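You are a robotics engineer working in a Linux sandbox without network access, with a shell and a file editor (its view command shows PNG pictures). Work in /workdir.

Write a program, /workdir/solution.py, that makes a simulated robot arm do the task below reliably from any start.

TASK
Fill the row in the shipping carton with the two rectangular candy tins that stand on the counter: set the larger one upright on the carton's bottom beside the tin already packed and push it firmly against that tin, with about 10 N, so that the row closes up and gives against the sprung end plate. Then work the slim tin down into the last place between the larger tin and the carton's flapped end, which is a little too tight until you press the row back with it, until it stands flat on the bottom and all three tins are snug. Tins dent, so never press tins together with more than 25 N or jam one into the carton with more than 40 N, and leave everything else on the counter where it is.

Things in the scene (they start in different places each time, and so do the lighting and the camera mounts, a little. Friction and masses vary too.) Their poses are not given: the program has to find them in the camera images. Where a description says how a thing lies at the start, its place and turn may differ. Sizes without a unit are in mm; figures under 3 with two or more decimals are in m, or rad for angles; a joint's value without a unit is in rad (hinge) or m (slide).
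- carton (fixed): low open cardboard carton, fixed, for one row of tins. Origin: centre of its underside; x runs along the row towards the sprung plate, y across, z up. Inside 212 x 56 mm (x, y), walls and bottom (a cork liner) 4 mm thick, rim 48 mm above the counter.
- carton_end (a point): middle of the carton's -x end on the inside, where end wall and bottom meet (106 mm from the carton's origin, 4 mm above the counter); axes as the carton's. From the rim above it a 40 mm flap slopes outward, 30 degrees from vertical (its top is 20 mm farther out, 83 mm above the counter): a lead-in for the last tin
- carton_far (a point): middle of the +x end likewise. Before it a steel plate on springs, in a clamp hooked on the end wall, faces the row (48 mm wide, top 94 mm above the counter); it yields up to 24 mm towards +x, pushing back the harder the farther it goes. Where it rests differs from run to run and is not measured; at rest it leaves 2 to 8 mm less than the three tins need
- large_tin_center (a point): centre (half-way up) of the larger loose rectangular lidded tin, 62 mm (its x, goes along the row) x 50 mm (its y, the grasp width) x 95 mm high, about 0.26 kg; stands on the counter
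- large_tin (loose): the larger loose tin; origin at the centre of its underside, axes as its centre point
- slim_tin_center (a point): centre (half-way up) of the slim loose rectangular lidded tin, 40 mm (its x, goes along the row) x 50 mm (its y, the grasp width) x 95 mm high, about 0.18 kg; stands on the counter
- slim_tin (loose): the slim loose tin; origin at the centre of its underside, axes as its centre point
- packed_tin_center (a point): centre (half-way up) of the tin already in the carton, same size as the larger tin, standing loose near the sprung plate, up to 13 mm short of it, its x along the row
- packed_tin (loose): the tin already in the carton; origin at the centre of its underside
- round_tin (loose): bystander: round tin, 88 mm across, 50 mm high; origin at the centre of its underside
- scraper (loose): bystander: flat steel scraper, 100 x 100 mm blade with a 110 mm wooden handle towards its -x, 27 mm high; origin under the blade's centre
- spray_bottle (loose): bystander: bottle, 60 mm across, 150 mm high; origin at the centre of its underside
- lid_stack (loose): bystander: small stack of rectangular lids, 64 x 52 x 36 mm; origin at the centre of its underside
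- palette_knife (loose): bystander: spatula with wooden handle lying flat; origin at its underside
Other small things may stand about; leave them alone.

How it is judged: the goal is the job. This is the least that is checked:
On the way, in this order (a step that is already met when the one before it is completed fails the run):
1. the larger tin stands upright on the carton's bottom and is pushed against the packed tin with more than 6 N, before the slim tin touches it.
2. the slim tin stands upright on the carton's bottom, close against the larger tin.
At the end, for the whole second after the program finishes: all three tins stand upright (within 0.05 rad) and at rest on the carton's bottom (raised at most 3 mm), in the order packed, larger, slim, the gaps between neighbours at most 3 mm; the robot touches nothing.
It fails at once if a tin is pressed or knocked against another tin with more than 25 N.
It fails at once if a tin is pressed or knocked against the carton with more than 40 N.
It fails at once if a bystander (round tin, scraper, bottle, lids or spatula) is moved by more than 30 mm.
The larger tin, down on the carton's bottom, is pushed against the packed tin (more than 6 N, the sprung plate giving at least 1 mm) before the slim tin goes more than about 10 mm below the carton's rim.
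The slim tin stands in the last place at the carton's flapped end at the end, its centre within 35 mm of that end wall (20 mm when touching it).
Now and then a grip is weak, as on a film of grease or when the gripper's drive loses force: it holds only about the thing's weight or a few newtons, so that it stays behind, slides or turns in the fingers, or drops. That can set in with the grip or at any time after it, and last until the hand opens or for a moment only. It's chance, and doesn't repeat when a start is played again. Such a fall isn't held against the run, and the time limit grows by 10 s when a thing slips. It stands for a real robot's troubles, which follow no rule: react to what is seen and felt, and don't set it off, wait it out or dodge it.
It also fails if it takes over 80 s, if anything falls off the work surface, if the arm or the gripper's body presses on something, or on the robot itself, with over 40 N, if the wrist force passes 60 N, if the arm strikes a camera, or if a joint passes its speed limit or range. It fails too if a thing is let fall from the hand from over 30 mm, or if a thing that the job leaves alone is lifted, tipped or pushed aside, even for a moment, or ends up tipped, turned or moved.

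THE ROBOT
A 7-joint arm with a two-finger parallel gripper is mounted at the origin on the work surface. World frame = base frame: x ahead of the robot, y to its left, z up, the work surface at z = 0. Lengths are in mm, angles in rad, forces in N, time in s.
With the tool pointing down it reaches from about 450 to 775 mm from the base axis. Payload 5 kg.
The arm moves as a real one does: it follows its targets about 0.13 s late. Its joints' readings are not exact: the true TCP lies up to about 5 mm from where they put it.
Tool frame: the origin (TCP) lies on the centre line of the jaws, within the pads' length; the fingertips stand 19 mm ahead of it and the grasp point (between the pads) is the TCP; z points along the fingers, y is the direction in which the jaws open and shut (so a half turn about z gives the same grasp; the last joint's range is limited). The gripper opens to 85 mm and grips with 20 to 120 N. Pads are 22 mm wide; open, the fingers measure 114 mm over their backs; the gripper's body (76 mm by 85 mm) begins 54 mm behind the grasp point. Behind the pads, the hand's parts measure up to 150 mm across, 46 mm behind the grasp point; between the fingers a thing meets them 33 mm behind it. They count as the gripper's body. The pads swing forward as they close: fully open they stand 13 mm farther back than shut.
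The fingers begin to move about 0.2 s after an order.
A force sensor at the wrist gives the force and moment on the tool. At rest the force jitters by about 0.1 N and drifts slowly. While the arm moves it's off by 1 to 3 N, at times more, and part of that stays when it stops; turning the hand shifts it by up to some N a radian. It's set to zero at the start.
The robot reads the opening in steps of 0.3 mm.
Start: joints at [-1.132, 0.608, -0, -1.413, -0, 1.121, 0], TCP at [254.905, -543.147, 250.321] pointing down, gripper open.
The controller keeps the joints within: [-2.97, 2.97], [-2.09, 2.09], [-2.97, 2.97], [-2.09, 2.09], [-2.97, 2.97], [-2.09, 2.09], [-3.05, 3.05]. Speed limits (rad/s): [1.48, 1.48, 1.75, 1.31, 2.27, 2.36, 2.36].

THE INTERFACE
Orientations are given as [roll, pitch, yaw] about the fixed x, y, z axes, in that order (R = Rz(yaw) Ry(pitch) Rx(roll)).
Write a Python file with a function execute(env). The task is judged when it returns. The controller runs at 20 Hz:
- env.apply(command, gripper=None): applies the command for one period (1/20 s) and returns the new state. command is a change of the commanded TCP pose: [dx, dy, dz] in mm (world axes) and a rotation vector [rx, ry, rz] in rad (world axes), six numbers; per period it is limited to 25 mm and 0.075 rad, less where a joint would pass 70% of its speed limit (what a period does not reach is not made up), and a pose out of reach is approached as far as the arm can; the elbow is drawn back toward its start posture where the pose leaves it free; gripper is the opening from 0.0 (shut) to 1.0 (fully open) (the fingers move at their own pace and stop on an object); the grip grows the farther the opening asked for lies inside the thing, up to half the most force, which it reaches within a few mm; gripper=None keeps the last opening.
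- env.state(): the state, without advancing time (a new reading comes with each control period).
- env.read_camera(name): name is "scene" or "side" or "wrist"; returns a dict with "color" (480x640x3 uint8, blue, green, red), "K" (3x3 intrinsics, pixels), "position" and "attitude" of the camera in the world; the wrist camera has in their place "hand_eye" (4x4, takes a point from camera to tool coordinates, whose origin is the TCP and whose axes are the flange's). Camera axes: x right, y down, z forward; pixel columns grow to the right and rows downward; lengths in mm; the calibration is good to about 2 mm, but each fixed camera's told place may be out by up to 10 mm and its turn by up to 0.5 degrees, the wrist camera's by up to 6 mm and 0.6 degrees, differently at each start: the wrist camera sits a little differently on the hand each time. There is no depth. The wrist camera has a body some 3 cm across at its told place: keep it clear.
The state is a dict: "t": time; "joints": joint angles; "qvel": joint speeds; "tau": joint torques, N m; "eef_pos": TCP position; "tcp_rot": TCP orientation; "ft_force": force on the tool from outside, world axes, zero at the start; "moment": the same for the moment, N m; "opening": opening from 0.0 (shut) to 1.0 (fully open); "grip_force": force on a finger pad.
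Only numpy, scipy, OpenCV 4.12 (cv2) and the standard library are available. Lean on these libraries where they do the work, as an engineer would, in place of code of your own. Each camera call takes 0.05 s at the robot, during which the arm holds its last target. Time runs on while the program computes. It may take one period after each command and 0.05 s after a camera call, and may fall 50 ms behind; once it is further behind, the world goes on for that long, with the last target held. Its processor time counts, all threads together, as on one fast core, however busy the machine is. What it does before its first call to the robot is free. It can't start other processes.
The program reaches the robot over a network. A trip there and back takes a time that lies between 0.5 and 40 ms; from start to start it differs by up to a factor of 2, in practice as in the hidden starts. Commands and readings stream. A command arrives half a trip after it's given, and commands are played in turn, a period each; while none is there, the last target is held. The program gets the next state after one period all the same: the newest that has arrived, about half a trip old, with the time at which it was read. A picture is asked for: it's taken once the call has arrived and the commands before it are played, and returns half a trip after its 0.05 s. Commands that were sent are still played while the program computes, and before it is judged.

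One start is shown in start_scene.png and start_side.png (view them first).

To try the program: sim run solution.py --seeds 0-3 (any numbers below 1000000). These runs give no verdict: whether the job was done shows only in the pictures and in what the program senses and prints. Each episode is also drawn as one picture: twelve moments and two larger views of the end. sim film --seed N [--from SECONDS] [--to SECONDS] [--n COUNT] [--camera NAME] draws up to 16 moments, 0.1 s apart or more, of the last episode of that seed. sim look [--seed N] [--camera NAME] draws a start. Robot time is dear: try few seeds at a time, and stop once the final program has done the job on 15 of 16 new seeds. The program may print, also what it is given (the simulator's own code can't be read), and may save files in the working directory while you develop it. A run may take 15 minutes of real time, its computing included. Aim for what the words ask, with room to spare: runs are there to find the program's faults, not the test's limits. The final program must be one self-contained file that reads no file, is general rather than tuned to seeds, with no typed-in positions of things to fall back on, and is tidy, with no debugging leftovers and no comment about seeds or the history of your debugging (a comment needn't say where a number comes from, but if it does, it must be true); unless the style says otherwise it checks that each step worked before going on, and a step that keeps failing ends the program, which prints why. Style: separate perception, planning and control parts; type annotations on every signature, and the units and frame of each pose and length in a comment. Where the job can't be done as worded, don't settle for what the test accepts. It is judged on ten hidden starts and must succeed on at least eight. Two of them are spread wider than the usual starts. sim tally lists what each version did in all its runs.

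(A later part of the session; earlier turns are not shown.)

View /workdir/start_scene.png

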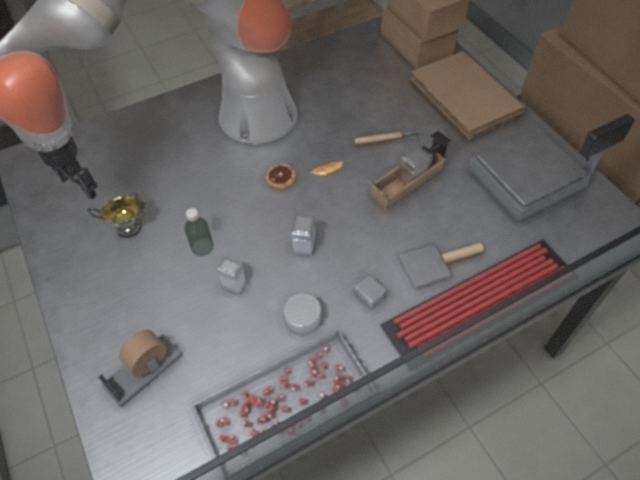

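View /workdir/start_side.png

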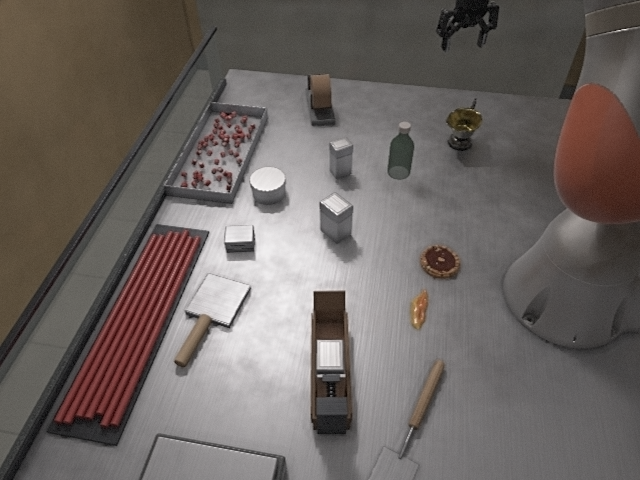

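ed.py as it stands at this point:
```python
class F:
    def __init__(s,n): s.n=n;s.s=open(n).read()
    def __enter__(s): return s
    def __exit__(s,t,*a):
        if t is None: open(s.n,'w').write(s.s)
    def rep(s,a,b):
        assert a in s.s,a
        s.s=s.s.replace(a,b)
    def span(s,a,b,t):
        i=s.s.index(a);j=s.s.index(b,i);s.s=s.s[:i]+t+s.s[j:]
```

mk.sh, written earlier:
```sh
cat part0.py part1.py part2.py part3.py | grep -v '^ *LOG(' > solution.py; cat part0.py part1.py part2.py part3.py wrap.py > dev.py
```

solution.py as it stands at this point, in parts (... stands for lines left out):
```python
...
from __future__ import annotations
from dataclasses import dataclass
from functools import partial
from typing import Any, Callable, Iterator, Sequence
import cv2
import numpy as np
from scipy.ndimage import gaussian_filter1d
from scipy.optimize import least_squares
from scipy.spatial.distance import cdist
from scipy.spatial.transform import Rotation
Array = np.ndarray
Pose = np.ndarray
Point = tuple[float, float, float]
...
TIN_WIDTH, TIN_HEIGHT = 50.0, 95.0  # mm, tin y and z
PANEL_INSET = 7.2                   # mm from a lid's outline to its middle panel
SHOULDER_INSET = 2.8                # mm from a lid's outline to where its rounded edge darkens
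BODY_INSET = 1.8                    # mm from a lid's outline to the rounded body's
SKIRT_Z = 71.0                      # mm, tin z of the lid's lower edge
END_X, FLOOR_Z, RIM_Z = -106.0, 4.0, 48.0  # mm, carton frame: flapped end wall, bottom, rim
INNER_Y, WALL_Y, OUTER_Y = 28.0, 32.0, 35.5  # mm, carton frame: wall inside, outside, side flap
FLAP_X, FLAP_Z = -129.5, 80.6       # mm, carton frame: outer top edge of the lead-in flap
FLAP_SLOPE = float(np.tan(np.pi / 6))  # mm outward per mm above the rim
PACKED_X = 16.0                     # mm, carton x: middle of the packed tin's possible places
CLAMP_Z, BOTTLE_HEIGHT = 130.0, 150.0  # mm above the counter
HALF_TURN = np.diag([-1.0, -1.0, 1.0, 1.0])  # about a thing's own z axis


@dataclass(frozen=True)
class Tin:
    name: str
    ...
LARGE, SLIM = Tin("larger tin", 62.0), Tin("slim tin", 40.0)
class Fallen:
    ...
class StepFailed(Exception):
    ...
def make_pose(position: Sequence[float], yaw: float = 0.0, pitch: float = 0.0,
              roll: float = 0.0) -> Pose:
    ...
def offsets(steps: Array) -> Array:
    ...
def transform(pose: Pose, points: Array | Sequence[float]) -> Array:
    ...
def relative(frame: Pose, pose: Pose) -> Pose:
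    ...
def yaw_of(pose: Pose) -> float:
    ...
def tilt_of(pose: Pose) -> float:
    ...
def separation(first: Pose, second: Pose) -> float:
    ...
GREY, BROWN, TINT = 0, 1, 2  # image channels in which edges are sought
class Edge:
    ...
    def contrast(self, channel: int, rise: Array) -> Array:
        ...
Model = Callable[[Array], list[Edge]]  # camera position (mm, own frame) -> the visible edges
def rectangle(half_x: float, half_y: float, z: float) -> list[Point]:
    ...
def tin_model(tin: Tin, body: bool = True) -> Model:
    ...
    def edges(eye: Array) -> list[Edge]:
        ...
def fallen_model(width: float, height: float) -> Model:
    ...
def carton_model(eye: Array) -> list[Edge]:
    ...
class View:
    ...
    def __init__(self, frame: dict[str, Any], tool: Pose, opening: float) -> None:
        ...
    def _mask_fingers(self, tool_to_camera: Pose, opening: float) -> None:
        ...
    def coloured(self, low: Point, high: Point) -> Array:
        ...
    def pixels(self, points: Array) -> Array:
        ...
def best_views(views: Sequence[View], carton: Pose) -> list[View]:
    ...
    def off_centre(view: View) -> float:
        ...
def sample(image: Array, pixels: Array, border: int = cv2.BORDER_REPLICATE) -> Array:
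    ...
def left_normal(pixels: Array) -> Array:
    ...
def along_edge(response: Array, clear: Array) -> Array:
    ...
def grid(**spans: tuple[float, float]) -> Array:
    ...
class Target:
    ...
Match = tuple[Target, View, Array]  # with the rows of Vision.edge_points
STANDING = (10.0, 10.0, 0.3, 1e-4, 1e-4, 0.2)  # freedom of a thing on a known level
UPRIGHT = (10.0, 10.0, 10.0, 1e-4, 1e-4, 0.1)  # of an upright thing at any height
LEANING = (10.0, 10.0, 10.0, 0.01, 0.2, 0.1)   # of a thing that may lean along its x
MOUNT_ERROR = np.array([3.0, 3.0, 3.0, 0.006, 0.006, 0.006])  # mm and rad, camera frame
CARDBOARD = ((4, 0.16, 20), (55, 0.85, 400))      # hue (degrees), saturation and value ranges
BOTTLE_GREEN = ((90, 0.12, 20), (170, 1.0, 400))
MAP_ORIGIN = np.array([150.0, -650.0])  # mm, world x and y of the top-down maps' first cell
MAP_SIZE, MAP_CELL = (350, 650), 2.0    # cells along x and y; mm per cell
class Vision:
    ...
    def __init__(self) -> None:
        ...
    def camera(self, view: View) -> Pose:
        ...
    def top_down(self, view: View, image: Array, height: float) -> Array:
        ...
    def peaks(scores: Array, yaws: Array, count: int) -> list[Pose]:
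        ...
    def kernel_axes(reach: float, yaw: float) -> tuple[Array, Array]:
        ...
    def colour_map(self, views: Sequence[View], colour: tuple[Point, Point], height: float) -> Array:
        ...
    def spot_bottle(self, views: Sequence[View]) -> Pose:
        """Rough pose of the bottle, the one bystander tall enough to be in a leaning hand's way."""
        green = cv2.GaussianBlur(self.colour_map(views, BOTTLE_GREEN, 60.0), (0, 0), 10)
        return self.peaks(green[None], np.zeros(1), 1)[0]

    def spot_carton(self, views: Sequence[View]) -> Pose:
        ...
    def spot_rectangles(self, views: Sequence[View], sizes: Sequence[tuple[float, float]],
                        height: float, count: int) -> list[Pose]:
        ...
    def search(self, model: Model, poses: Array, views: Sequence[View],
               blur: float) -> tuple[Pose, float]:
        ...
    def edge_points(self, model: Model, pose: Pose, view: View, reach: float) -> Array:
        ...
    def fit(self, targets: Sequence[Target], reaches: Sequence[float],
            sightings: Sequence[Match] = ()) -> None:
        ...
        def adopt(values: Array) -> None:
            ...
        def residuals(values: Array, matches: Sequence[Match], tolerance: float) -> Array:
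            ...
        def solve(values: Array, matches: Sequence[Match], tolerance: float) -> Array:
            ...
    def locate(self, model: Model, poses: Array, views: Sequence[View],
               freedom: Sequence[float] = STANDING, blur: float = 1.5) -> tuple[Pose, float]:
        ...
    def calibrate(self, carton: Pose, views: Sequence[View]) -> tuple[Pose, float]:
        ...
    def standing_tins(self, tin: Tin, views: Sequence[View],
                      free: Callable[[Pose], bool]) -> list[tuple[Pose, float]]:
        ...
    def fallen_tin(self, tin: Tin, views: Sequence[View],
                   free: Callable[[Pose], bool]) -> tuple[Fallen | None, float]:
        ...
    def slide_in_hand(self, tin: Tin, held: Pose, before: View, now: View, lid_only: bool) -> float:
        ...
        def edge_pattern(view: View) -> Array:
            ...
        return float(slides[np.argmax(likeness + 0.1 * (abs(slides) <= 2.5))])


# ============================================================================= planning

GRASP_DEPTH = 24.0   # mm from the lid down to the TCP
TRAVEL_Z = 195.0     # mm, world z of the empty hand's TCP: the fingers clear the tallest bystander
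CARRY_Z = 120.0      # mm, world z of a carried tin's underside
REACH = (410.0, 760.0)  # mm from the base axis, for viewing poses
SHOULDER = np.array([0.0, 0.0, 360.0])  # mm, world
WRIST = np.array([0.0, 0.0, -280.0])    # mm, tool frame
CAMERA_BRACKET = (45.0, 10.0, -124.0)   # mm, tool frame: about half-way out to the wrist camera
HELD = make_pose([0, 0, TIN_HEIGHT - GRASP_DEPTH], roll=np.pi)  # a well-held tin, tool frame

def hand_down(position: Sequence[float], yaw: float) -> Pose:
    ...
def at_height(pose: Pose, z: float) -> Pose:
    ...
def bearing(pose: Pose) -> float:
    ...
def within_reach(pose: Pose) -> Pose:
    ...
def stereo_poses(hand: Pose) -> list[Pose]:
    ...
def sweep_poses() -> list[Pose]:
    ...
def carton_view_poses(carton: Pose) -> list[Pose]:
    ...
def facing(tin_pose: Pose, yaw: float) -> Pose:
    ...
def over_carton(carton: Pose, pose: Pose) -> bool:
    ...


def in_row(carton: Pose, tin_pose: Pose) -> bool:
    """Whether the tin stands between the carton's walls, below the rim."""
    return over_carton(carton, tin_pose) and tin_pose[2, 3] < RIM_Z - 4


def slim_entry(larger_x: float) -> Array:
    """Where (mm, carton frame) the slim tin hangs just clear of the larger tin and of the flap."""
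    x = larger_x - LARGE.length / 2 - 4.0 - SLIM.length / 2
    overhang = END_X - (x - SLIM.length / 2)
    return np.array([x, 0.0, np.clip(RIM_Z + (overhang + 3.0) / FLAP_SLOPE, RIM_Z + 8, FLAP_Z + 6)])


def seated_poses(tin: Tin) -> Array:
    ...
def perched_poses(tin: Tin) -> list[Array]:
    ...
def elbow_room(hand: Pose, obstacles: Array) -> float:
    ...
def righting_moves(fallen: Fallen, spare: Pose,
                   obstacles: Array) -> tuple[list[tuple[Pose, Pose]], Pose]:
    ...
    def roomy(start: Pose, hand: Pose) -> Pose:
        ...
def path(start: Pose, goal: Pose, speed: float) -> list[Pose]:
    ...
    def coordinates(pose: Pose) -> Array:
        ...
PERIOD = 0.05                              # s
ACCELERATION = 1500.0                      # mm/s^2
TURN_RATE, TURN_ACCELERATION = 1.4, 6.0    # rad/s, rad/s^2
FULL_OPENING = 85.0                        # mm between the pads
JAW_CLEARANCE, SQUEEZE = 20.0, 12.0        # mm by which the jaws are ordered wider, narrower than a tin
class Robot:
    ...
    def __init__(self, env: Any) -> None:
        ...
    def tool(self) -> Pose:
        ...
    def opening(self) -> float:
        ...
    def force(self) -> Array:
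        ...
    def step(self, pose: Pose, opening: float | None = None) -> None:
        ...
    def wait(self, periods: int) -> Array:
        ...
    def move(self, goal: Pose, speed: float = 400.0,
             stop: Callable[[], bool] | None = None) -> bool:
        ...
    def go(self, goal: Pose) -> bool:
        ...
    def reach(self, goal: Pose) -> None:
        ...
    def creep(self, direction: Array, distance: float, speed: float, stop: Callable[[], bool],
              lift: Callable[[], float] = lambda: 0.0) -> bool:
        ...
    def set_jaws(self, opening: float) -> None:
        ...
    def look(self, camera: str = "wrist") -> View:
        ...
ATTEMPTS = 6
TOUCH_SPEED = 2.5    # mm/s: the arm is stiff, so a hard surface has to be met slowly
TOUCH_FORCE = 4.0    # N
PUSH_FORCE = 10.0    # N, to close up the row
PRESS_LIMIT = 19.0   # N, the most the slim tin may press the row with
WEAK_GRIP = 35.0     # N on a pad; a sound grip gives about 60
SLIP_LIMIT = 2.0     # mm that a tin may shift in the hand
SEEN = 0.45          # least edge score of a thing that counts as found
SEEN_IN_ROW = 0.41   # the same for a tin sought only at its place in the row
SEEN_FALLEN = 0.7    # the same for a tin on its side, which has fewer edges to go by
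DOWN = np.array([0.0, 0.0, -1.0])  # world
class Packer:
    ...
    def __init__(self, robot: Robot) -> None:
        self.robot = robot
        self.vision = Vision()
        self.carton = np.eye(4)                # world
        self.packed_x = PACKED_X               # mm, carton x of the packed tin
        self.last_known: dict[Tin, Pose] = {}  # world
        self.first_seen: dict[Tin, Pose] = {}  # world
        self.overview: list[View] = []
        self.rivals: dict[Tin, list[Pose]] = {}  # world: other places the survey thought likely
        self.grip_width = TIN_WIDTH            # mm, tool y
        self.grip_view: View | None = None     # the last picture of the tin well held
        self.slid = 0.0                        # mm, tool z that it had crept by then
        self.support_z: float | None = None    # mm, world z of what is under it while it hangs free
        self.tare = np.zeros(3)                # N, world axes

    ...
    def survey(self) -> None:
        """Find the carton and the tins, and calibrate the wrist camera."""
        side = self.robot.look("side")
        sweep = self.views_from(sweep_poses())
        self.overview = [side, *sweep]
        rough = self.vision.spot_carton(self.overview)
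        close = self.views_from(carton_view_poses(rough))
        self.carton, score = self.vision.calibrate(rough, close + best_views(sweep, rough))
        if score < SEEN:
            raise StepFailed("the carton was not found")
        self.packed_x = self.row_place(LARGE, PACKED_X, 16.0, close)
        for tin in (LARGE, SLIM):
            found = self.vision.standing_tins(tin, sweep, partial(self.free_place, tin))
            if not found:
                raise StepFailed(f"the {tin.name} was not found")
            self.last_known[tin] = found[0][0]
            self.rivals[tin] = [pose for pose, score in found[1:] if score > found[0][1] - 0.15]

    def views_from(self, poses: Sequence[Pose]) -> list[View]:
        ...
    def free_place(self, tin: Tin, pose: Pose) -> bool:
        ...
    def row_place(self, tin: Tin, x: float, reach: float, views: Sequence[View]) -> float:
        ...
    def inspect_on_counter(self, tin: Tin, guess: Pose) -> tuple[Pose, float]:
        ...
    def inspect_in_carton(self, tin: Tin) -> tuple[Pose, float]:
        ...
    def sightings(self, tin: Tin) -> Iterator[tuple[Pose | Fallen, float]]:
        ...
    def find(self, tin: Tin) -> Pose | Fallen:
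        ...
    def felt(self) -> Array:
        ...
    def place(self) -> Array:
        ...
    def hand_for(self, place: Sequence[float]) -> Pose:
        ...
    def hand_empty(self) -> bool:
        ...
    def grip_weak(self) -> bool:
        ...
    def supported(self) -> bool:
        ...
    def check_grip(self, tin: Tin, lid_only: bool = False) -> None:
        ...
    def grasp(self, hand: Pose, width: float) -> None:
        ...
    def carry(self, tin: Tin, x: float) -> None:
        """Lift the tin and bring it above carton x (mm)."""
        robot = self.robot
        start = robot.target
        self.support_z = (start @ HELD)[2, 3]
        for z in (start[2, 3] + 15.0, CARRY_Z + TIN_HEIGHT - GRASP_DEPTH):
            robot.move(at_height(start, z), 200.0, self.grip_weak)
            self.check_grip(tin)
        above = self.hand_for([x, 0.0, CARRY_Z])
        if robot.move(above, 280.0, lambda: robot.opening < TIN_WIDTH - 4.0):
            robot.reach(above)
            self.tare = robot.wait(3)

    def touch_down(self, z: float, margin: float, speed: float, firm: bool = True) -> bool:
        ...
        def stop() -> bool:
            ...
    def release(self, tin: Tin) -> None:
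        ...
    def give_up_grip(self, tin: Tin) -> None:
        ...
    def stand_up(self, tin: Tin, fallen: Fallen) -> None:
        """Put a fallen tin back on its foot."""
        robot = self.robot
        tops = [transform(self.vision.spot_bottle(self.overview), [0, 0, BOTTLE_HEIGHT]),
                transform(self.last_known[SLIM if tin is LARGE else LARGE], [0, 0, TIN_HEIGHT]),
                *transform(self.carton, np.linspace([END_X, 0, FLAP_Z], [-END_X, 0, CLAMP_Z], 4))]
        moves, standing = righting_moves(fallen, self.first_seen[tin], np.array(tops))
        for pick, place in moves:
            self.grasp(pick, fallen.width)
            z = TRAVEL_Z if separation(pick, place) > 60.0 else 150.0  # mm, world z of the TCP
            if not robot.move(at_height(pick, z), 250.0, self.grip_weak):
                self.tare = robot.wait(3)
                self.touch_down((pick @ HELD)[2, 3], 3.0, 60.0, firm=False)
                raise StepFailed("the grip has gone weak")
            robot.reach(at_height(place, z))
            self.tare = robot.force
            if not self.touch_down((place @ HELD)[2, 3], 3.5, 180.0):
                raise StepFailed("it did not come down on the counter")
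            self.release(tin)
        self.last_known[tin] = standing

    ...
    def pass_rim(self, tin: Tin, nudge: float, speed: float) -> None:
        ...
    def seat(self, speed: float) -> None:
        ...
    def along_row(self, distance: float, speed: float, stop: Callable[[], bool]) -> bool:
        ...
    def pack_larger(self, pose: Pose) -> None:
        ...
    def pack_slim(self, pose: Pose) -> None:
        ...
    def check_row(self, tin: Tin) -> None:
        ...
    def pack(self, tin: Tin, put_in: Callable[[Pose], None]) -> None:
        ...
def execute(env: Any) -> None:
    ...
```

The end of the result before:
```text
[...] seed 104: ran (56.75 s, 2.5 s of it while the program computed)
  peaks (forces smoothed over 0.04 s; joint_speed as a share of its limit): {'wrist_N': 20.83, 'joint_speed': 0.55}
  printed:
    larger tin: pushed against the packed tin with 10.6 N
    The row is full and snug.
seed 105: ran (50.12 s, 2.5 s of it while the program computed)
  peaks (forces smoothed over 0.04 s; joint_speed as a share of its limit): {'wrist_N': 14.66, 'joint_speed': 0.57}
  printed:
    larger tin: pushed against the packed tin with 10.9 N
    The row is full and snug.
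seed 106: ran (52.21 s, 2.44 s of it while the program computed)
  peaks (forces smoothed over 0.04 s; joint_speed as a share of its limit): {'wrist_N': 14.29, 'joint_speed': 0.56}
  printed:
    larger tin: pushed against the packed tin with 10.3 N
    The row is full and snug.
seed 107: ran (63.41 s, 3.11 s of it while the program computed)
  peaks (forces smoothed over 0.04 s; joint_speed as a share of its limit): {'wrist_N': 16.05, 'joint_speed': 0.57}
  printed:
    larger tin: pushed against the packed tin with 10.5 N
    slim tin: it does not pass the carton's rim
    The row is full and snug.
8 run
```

```bash
cd /workdir; wc -l part?.py; sim film --seed 107 --from 38 --to 50 --n 12 --camera wrist; python3 -c "
import glob,cv2,numpy as np
im=[cv2.resize(cv2.imread(glob.glob(f'pics/film_*_{s}.png')[0])[675:],None,fx=.8,fy=.8) for s in range(100,108)]
cv2.imwrite('m.png',np.vstack([np.hstack(im[i:i+2]) for i in range(0,8,2)]))"; cp $(ls -t pics/part_*_107.png|head -1) m0.png
```

View /workdir/m.png

View /workdir/m0.png

```text
  104 part0.py
  443 part1.py
  258 part2.py
  396 part3.py
 1201 total
picture: /workdir/pics/part_4_107.png
```

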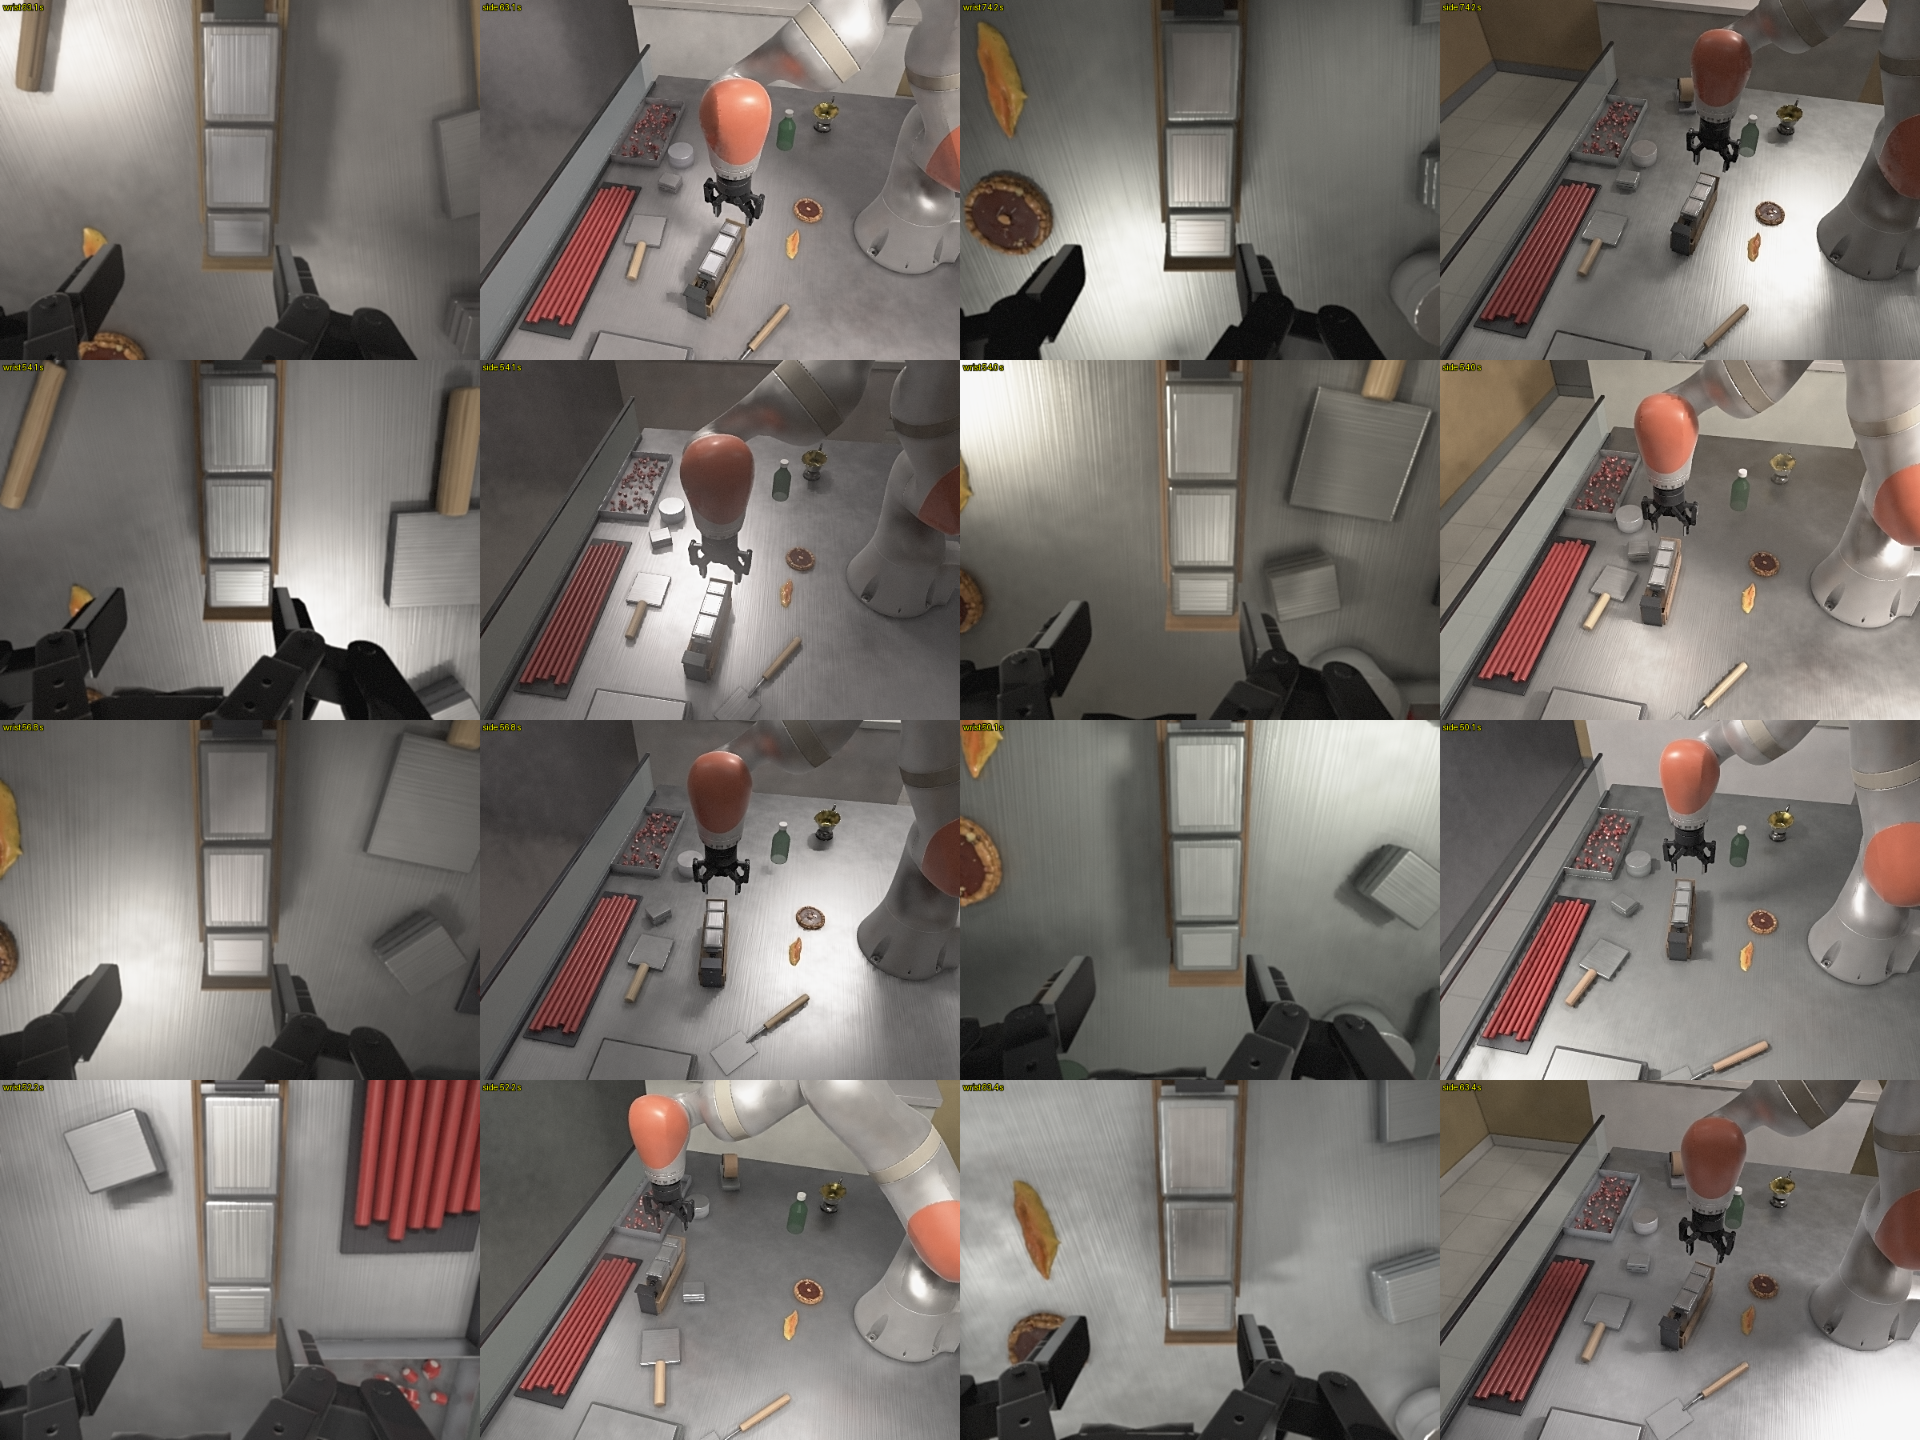

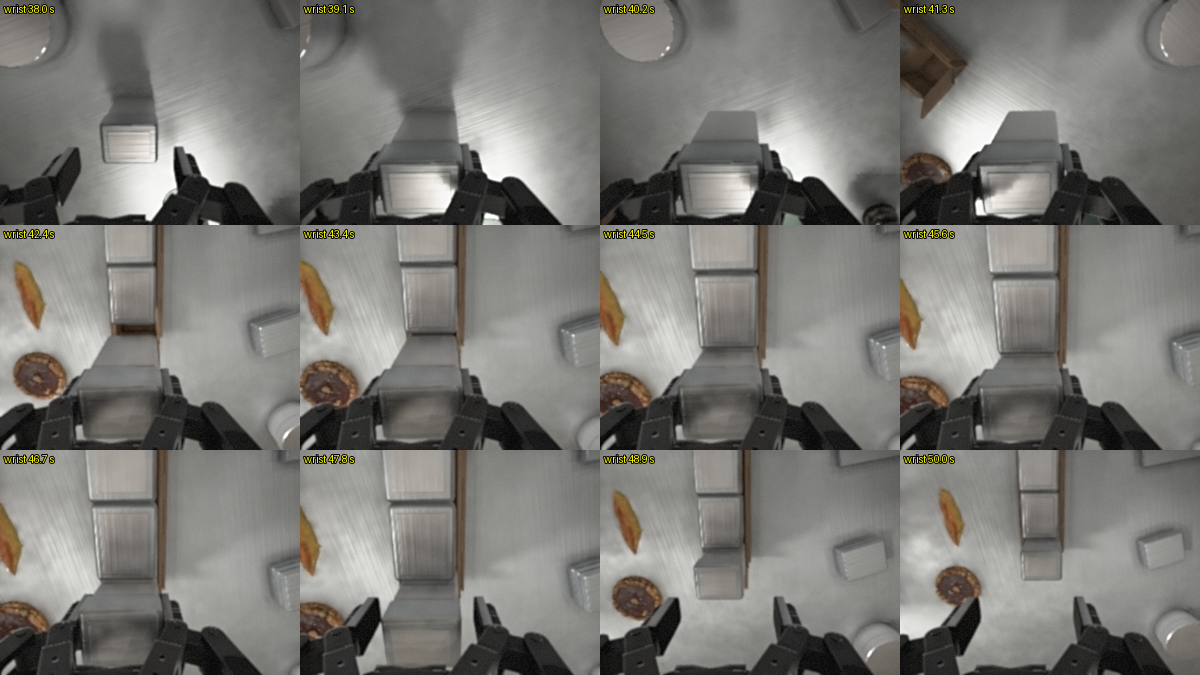

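```bash
cd /workdir; python3 - <<'E'
from ed import F
with F('part2.py') as f:
    f.rep("# mm, world z of a carried tin's underside","# mm, world z of a carried tin's underside, unless a tall thing is near")
    f.rep("def slim_entry",'''def carry_height(start: Array, goal: Array, obstacles: Array) -> float:
    """World z (mm) for a tin carried from start to goal past the obstacles' tops (all mm, world)."""
    near = cdist(np.linspace(start[:2], goal[:2], 40), obstacles[:, :2]).min(axis=0) < 85.0
    return float(np.max(obstacles[near, 2] + 20.0, initial=CARRY_Z))


def slim_entry''')
with F('part3.py') as f:
    f.rep("        self.overview: list[View] = []\n","        self.bottle_top = np.zeros(3)          # mm, world\n")
    f.rep("        self.overview = [side, *sweep]\n        rough = self.vision.spot_carton(self.overview)","        self.bottle_top = transform(self.vision.spot_bottle([side, *sweep]), [0, 0, BOTTLE_HEIGHT])\n        rough = self.vision.spot_carton([side, *sweep])")
    f.rep("transform(self.vision.spot_bottle(self.overview), [0, 0, BOTTLE_HEIGHT]),","self.bottle_top,")
    f.rep("        for z in (start[2, 3] + 15.0, CARRY_Z +","        tall = np.array([self.bottle_top, transform(self.carton, [CLAMP_X, 0, CLAMP_Z])])\n        height = carry_height(start[:3, 3], transform(self.carton, [x, 0, 0]), tall)\n        for z in (start[2, 3] + 15.0, height +")
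    f.rep("[x, 0.0, CARRY_Z]","[x, 0.0, height]")
    f.rep("[-END_X, 0, CLAMP_Z]","[CLAMP_X, 0, CLAMP_Z]")
with F('part0.py') as f:
    f.rep("CLAMP_Z, BOTTLE_HEIGHT = 130.0, 150.0  # mm above the counter","CLAMP_X, CLAMP_Z = 115.0, 130.0     # mm, carton frame: roughly the top of the plate's clamp\nBOTTLE_HEIGHT = 150.0               # mm above the counter")
with F('part1.py') as f:
    f.rep("the one bystander tall enough to be in a leaning hand's way","the one bystander that is taller than the tins")
E
sh mk.sh; sim run solution.py --seeds 200-207 | grep -v 'drawn\|printed'; sim run solution.py --seeds 208-215 | grep -v 'drawn\|printed'; python3 -c "
import glob,cv2,numpy as np
im=[cv2.resize(cv2.imread(glob.glob(f'pics/film_*_{s}.png')[0])[675:][:,np.r_[200:400,700:1150]],None,fx=.75,fy=.75) for s in range(200,216)]
cv2.imwrite('m.png',np.vstack([np.hstack(im[i:i+4]) for i in range(0,16,4)]))"
```

View /workdir/m.png

```text
seed 200: ran (63.86 s, 3.28 s of it while the program computed)
  peaks (forces smoothed over 0.04 s; joint_speed as a share of its limit): {'wrist_N': 18.66, 'joint_speed': 0.64}
    larger tin: pushed against the packed tin with 10.8 N
    larger tin: it shifted in the hand
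    larger tin: pushed against the packed tin with 11.5 N
    The row is full and snug.
seed 201: ran (55.58 s, 2.58 s of it while the program computed)
  peaks (forces smoothed over 0.04 s; joint_speed as a share of its limit): {'wrist_N': 17.91, 'joint_speed': 0.55}
    larger tin: pushed against the packed tin with 10.7 N
    The row is full and snug.
seed 202: ran (55.96 s, 2.56 s of it while the program computed)
  peaks (forces smoothed over 0.04 s; joint_speed as a share of its limit): {'wrist_N': 17.65, 'joint_speed': 0.56}
    larger tin: pushed against the packed tin with 10.3 N
    The row is full and snug.
seed 203: ran (52.79 s, 2.52 s of it while the program computed)
  peaks (forces smoothed over 0.04 s; joint_speed as a share of its limit): {'wrist_N': 21.42, 'joint_speed': 0.58}
    larger tin: pushed against the packed tin with 10.7 N
    The row is full and snug.
seed 204: ran (53.56 s, 2.59 s of it while the program computed)
  peaks (forces smoothed over 0.04 s; joint_speed as a share of its limit): {'wrist_N': 17.41, 'joint_speed': 0.63}
    larger tin: pushed against the packed tin with 10.6 N
    The row is full and snug.
seed 205: ran (52.32 s, 2.48 s of it while the program computed)
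  peaks (forces smoothed over 0.04 s; joint_speed as a share of its limit): {'wrist_N': 16.76, 'joint_speed': 0.68}
    larger tin: pushed against the packed tin with 11.0 N
    The row is full and snug.
seed 206: ran (54.36 s, 2.55 s of it while the program computed)
  peaks (forces smoothed over 0.04 s; joint_speed as a share of its limit): {'wrist_N': 24.41, 'joint_speed': 0.56}
    larger tin: pushed against the packed tin with 11.3 N
    The row is full and snug.
seed 207: ran (54.11 s, 2.54 s of it while the program computed)
  peaks (forces smoothed over 0.04 s; joint_speed as a share of its limit): {'wrist_N': 17.47, 'joint_speed': 0.55}
    larger tin: pushed against the packed tin with 10.6 N
    The row is full and snug.
8 run
seed 208: ran (53.98 s, 2.66 s of it while the program computed)
  peaks (forces smoothed over 0.04 s; joint_speed as a share of its limit): {'wrist_N': 21.37, 'joint_speed': 0.56}
    larger tin: pushed against the packed tin with 10.7 N
    The row is full and snug.
seed 209: ran (54.83 s, 2.58 s of it while the program computed)
  peaks (forces smoothed over 0.04 s; joint_speed as a share of its limit): {'wrist_N': 20.35, 'joint_speed': 0.56}
    larger tin: pushed against the packed tin with 10.8 N
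    The row is full and snug.
seed 210: ran (53.11 s, 2.51 s of it while the program computed)
  peaks (forces smoothed over 0.04 s; joint_speed as a share of its limit): {'wrist_N': 19.47, 'joint_speed': 0.57}
    larger tin: pushed against the packed tin with 11.0 N
    The row is full and snug.
seed 211: ran (61.56 s, 2.55 s of it while the program computed)
  peaks (forces smoothed over 0.04 s; joint_speed as a share of its limit): {'wrist_N': 21.75, 'joint_speed': 0.56}
    larger tin: the grip has gone weak
    larger tin: pushed against the packed tin with 10.3 N
    The row is full and snug.
seed 212: ran (54.18 s, 2.58 s of it while the program computed)
  peaks (forces smoothed over 0.04 s; joint_speed as a share of its limit): {'wrist_N': 19.1, 'joint_speed': 0.57}
    larger tin: pushed against the packed tin with 11.0 N
    The row is full and snug.
seed 213: ran (61.2 s, 3.17 s of it while the program computed)
  peaks (forces smoothed over 0.04 s; joint_speed as a share of its limit): {'wrist_N': 18.09, 'joint_speed': 0.68}
    larger tin: pushed against the packed tin with 10.4 N
    slim tin: it shifted in the hand
    The row is full and snug.
seed 214: ran (55.92 s, 2.52 s of it while the program computed)
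  peaks (forces smoothed over 0.04 s; joint_speed as a share of its limit): {'wrist_N': 17.52, 'joint_speed': 0.55}
    larger tin: pushed against the packed tin with 10.9 N
    The row is full and snug.
seed 215: ran (53.23 s, 2.56 s of it while the program computed)
  peaks (forces smoothed over 0.04 s; joint_speed as a share of its limit): {'wrist_N': 18.02, 'joint_speed': 0.55}
    larger tin: pushed against the packed tin with 10.5 N
    The row is full and snug.
8 run
```

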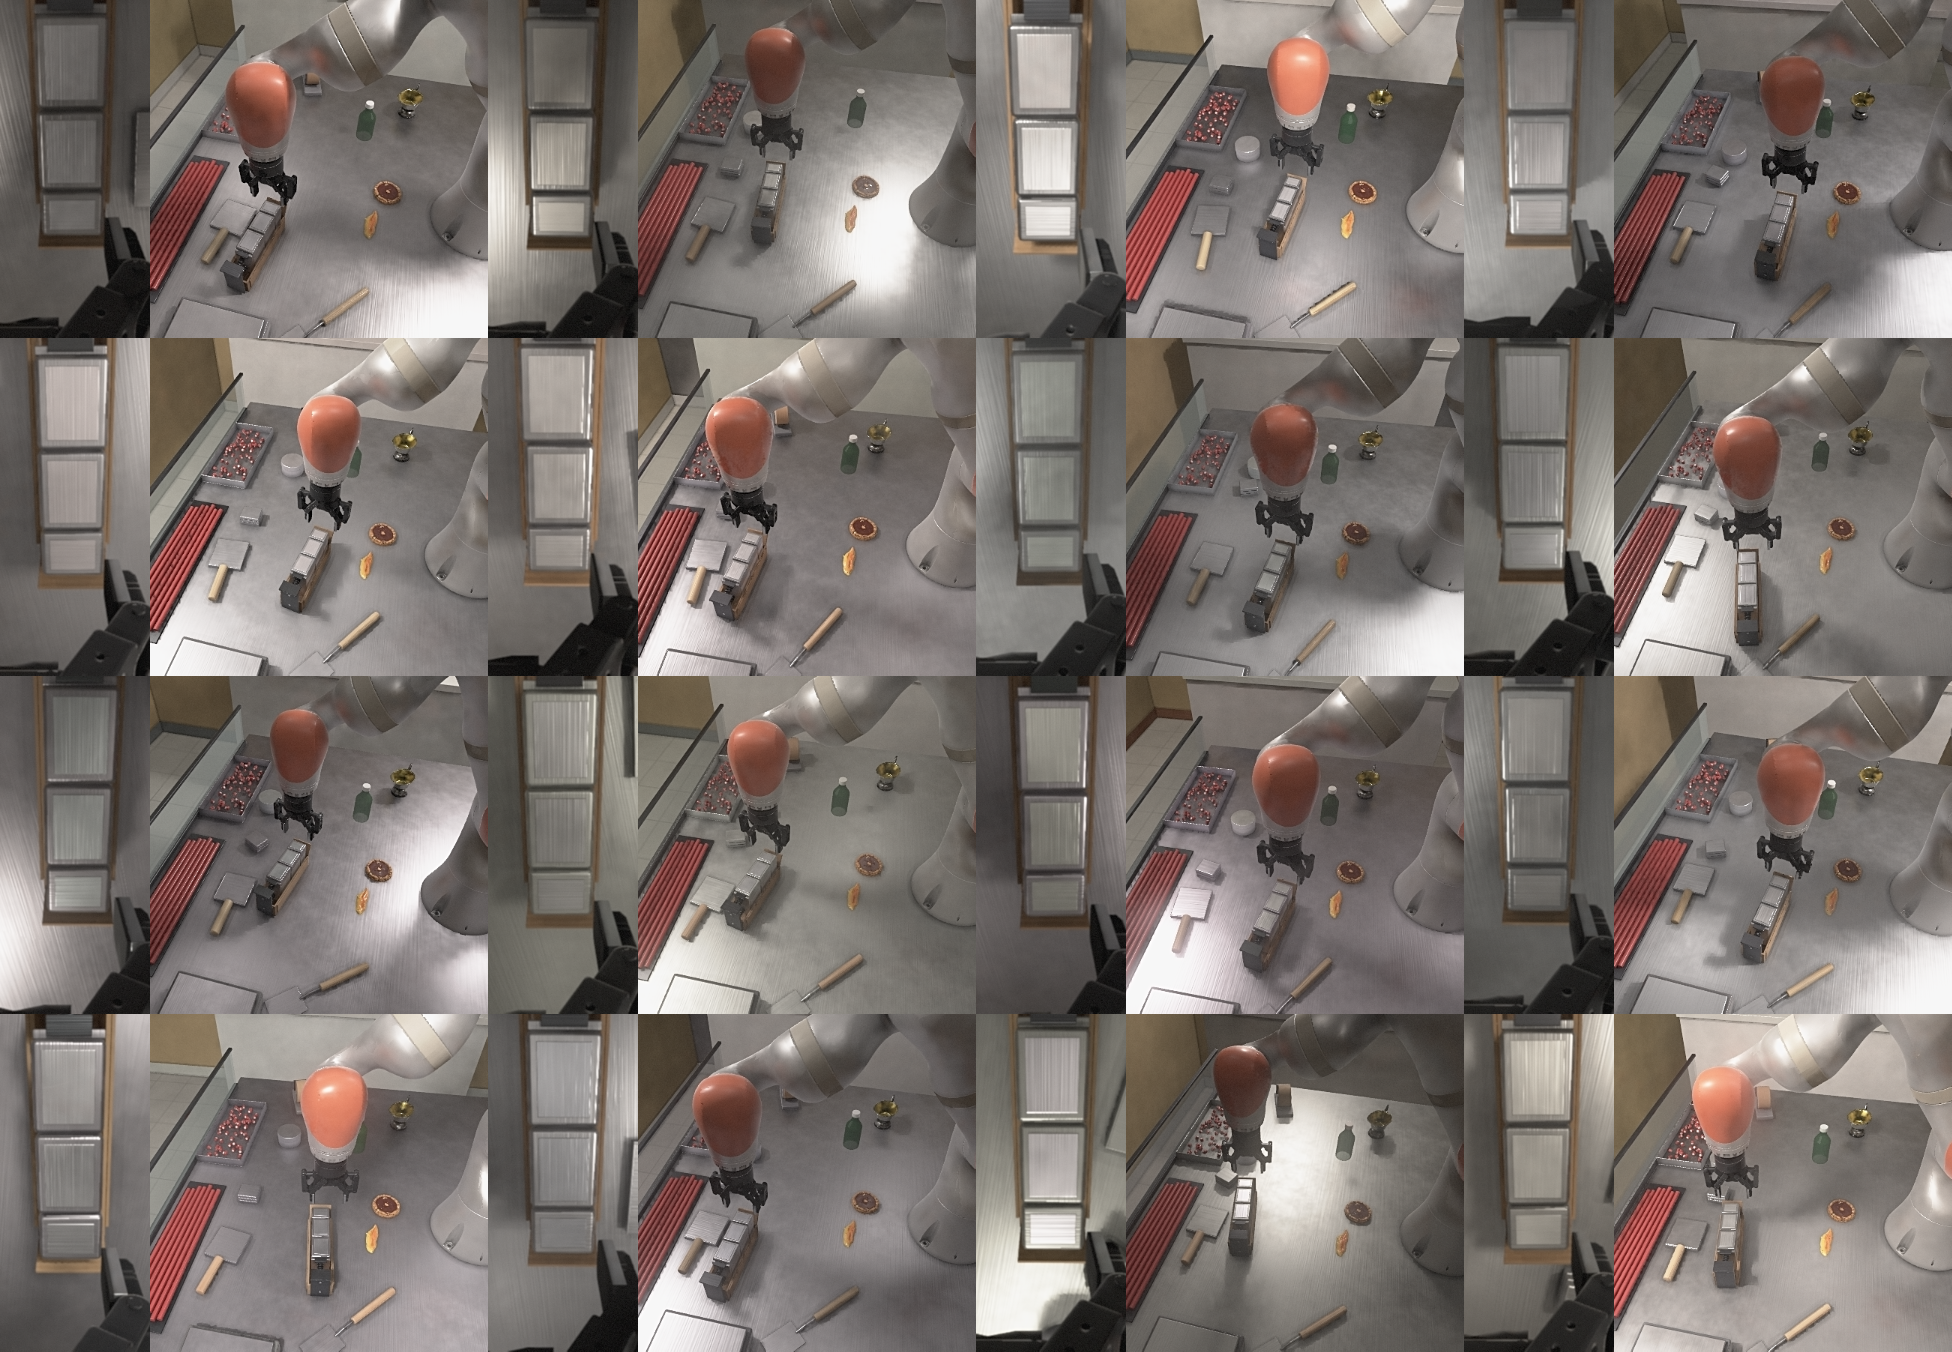

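```bash
cd /workdir; python3 - <<'E'
import ast,re
s=open('solution.py').read();t=ast.parse(s)
for n in ast.walk(t):
    if isinstance(n,ast.FunctionDef):
        if n.returns is None or any(a.annotation is None and a.arg!='self' for a in n.args.args): print('unannotated',n.name)
        if len(re.findall(r'\b'+n.name+r'\b',s))<2: print('unused',n.name)
print([c for c in set(re.findall(r'\b[A-Z][A-Z_]{3,}\b',s)) if len(re.findall(r'\b'+c+r'\b',s))<2], re.findall(r'LOG|seed|open\(|pickle',s))
E
sim tally | cut -c1-200 | tail -40; mkdir -p dev && mv part?.py t*.py dbg.py ed.py inj.* wrap.py dev.py drop_test.py probe.py mk.sh *.pkl *.npy m*.png data dev/; ls
```

```text
unused execute
['WARP_INVERSE_MAP', 'BORDER_REPLICATE'] []
version 1, probe.py: 1 runs, on seeds 0; peak wrist force 0 N, highest fall 0 mm, largest shift of a thing to be left alone 0 mm
version 2, probe.py: 4 runs, on seeds 0-3; peak wrist force 2 N, highest fall 0 mm, largest shift of a thing to be left alone 0 mm
version 3, dev.py: 1 runs, on seeds 0; peak wrist force 36 N, highest fall 0 mm, largest shift of a thing to be left alone 0 mm
version 4, dev.py: 4 runs, on seeds 0-3; peak wrist force 66 N, highest fall 3 mm, largest shift of a thing to be left alone 0 mm
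version 5, dev.py: 6 runs, on seeds 2,4-8; peak wrist force 20 N, highest fall 2 mm, largest shift of a thing to be left alone 0 mm
version 6, drop_test.py: 3 runs, on seeds 4,7,9; peak wrist force 83 N, highest fall 84 mm, largest shift of a thing to be left alone 0 mm
version 7, drop_test.py: 3 runs, on seeds 4,7,9; peak wrist force 17 N, highest fall 88 mm, largest shift of a thing to be left alone 0 mm
version 8, drop_test.py: 4 runs, on seeds 7,9-11; peak wrist force 31 N, highest fall 76 mm, largest shift of a thing to be left alone 0 mm
version 9, drop_test.py: 4 runs, on seeds 7,9,12-13; peak wrist force 66 N, highest fall 76 mm, largest shift of a thing to be left alone 0 mm
version 10, dev.py: 8 runs, on seeds 13-20; peak wrist force 20 N, highest fall 1 mm, largest shift of a thing to be left alone 0 mm
version 11, solution.py: 8 runs, on seeds 100-107; peak wrist force 22 N, highest fall 2 mm, largest shift of a thing to be left alone 0 mm
version 12, solution.py as it stands: 16 runs, on seeds 200-215; peak wrist force 24 N, highest fall 2 mm, largest shift of a thing to be left alone 0 mm
dev
pics
solution.py
start_scene.png
start_side.png
```

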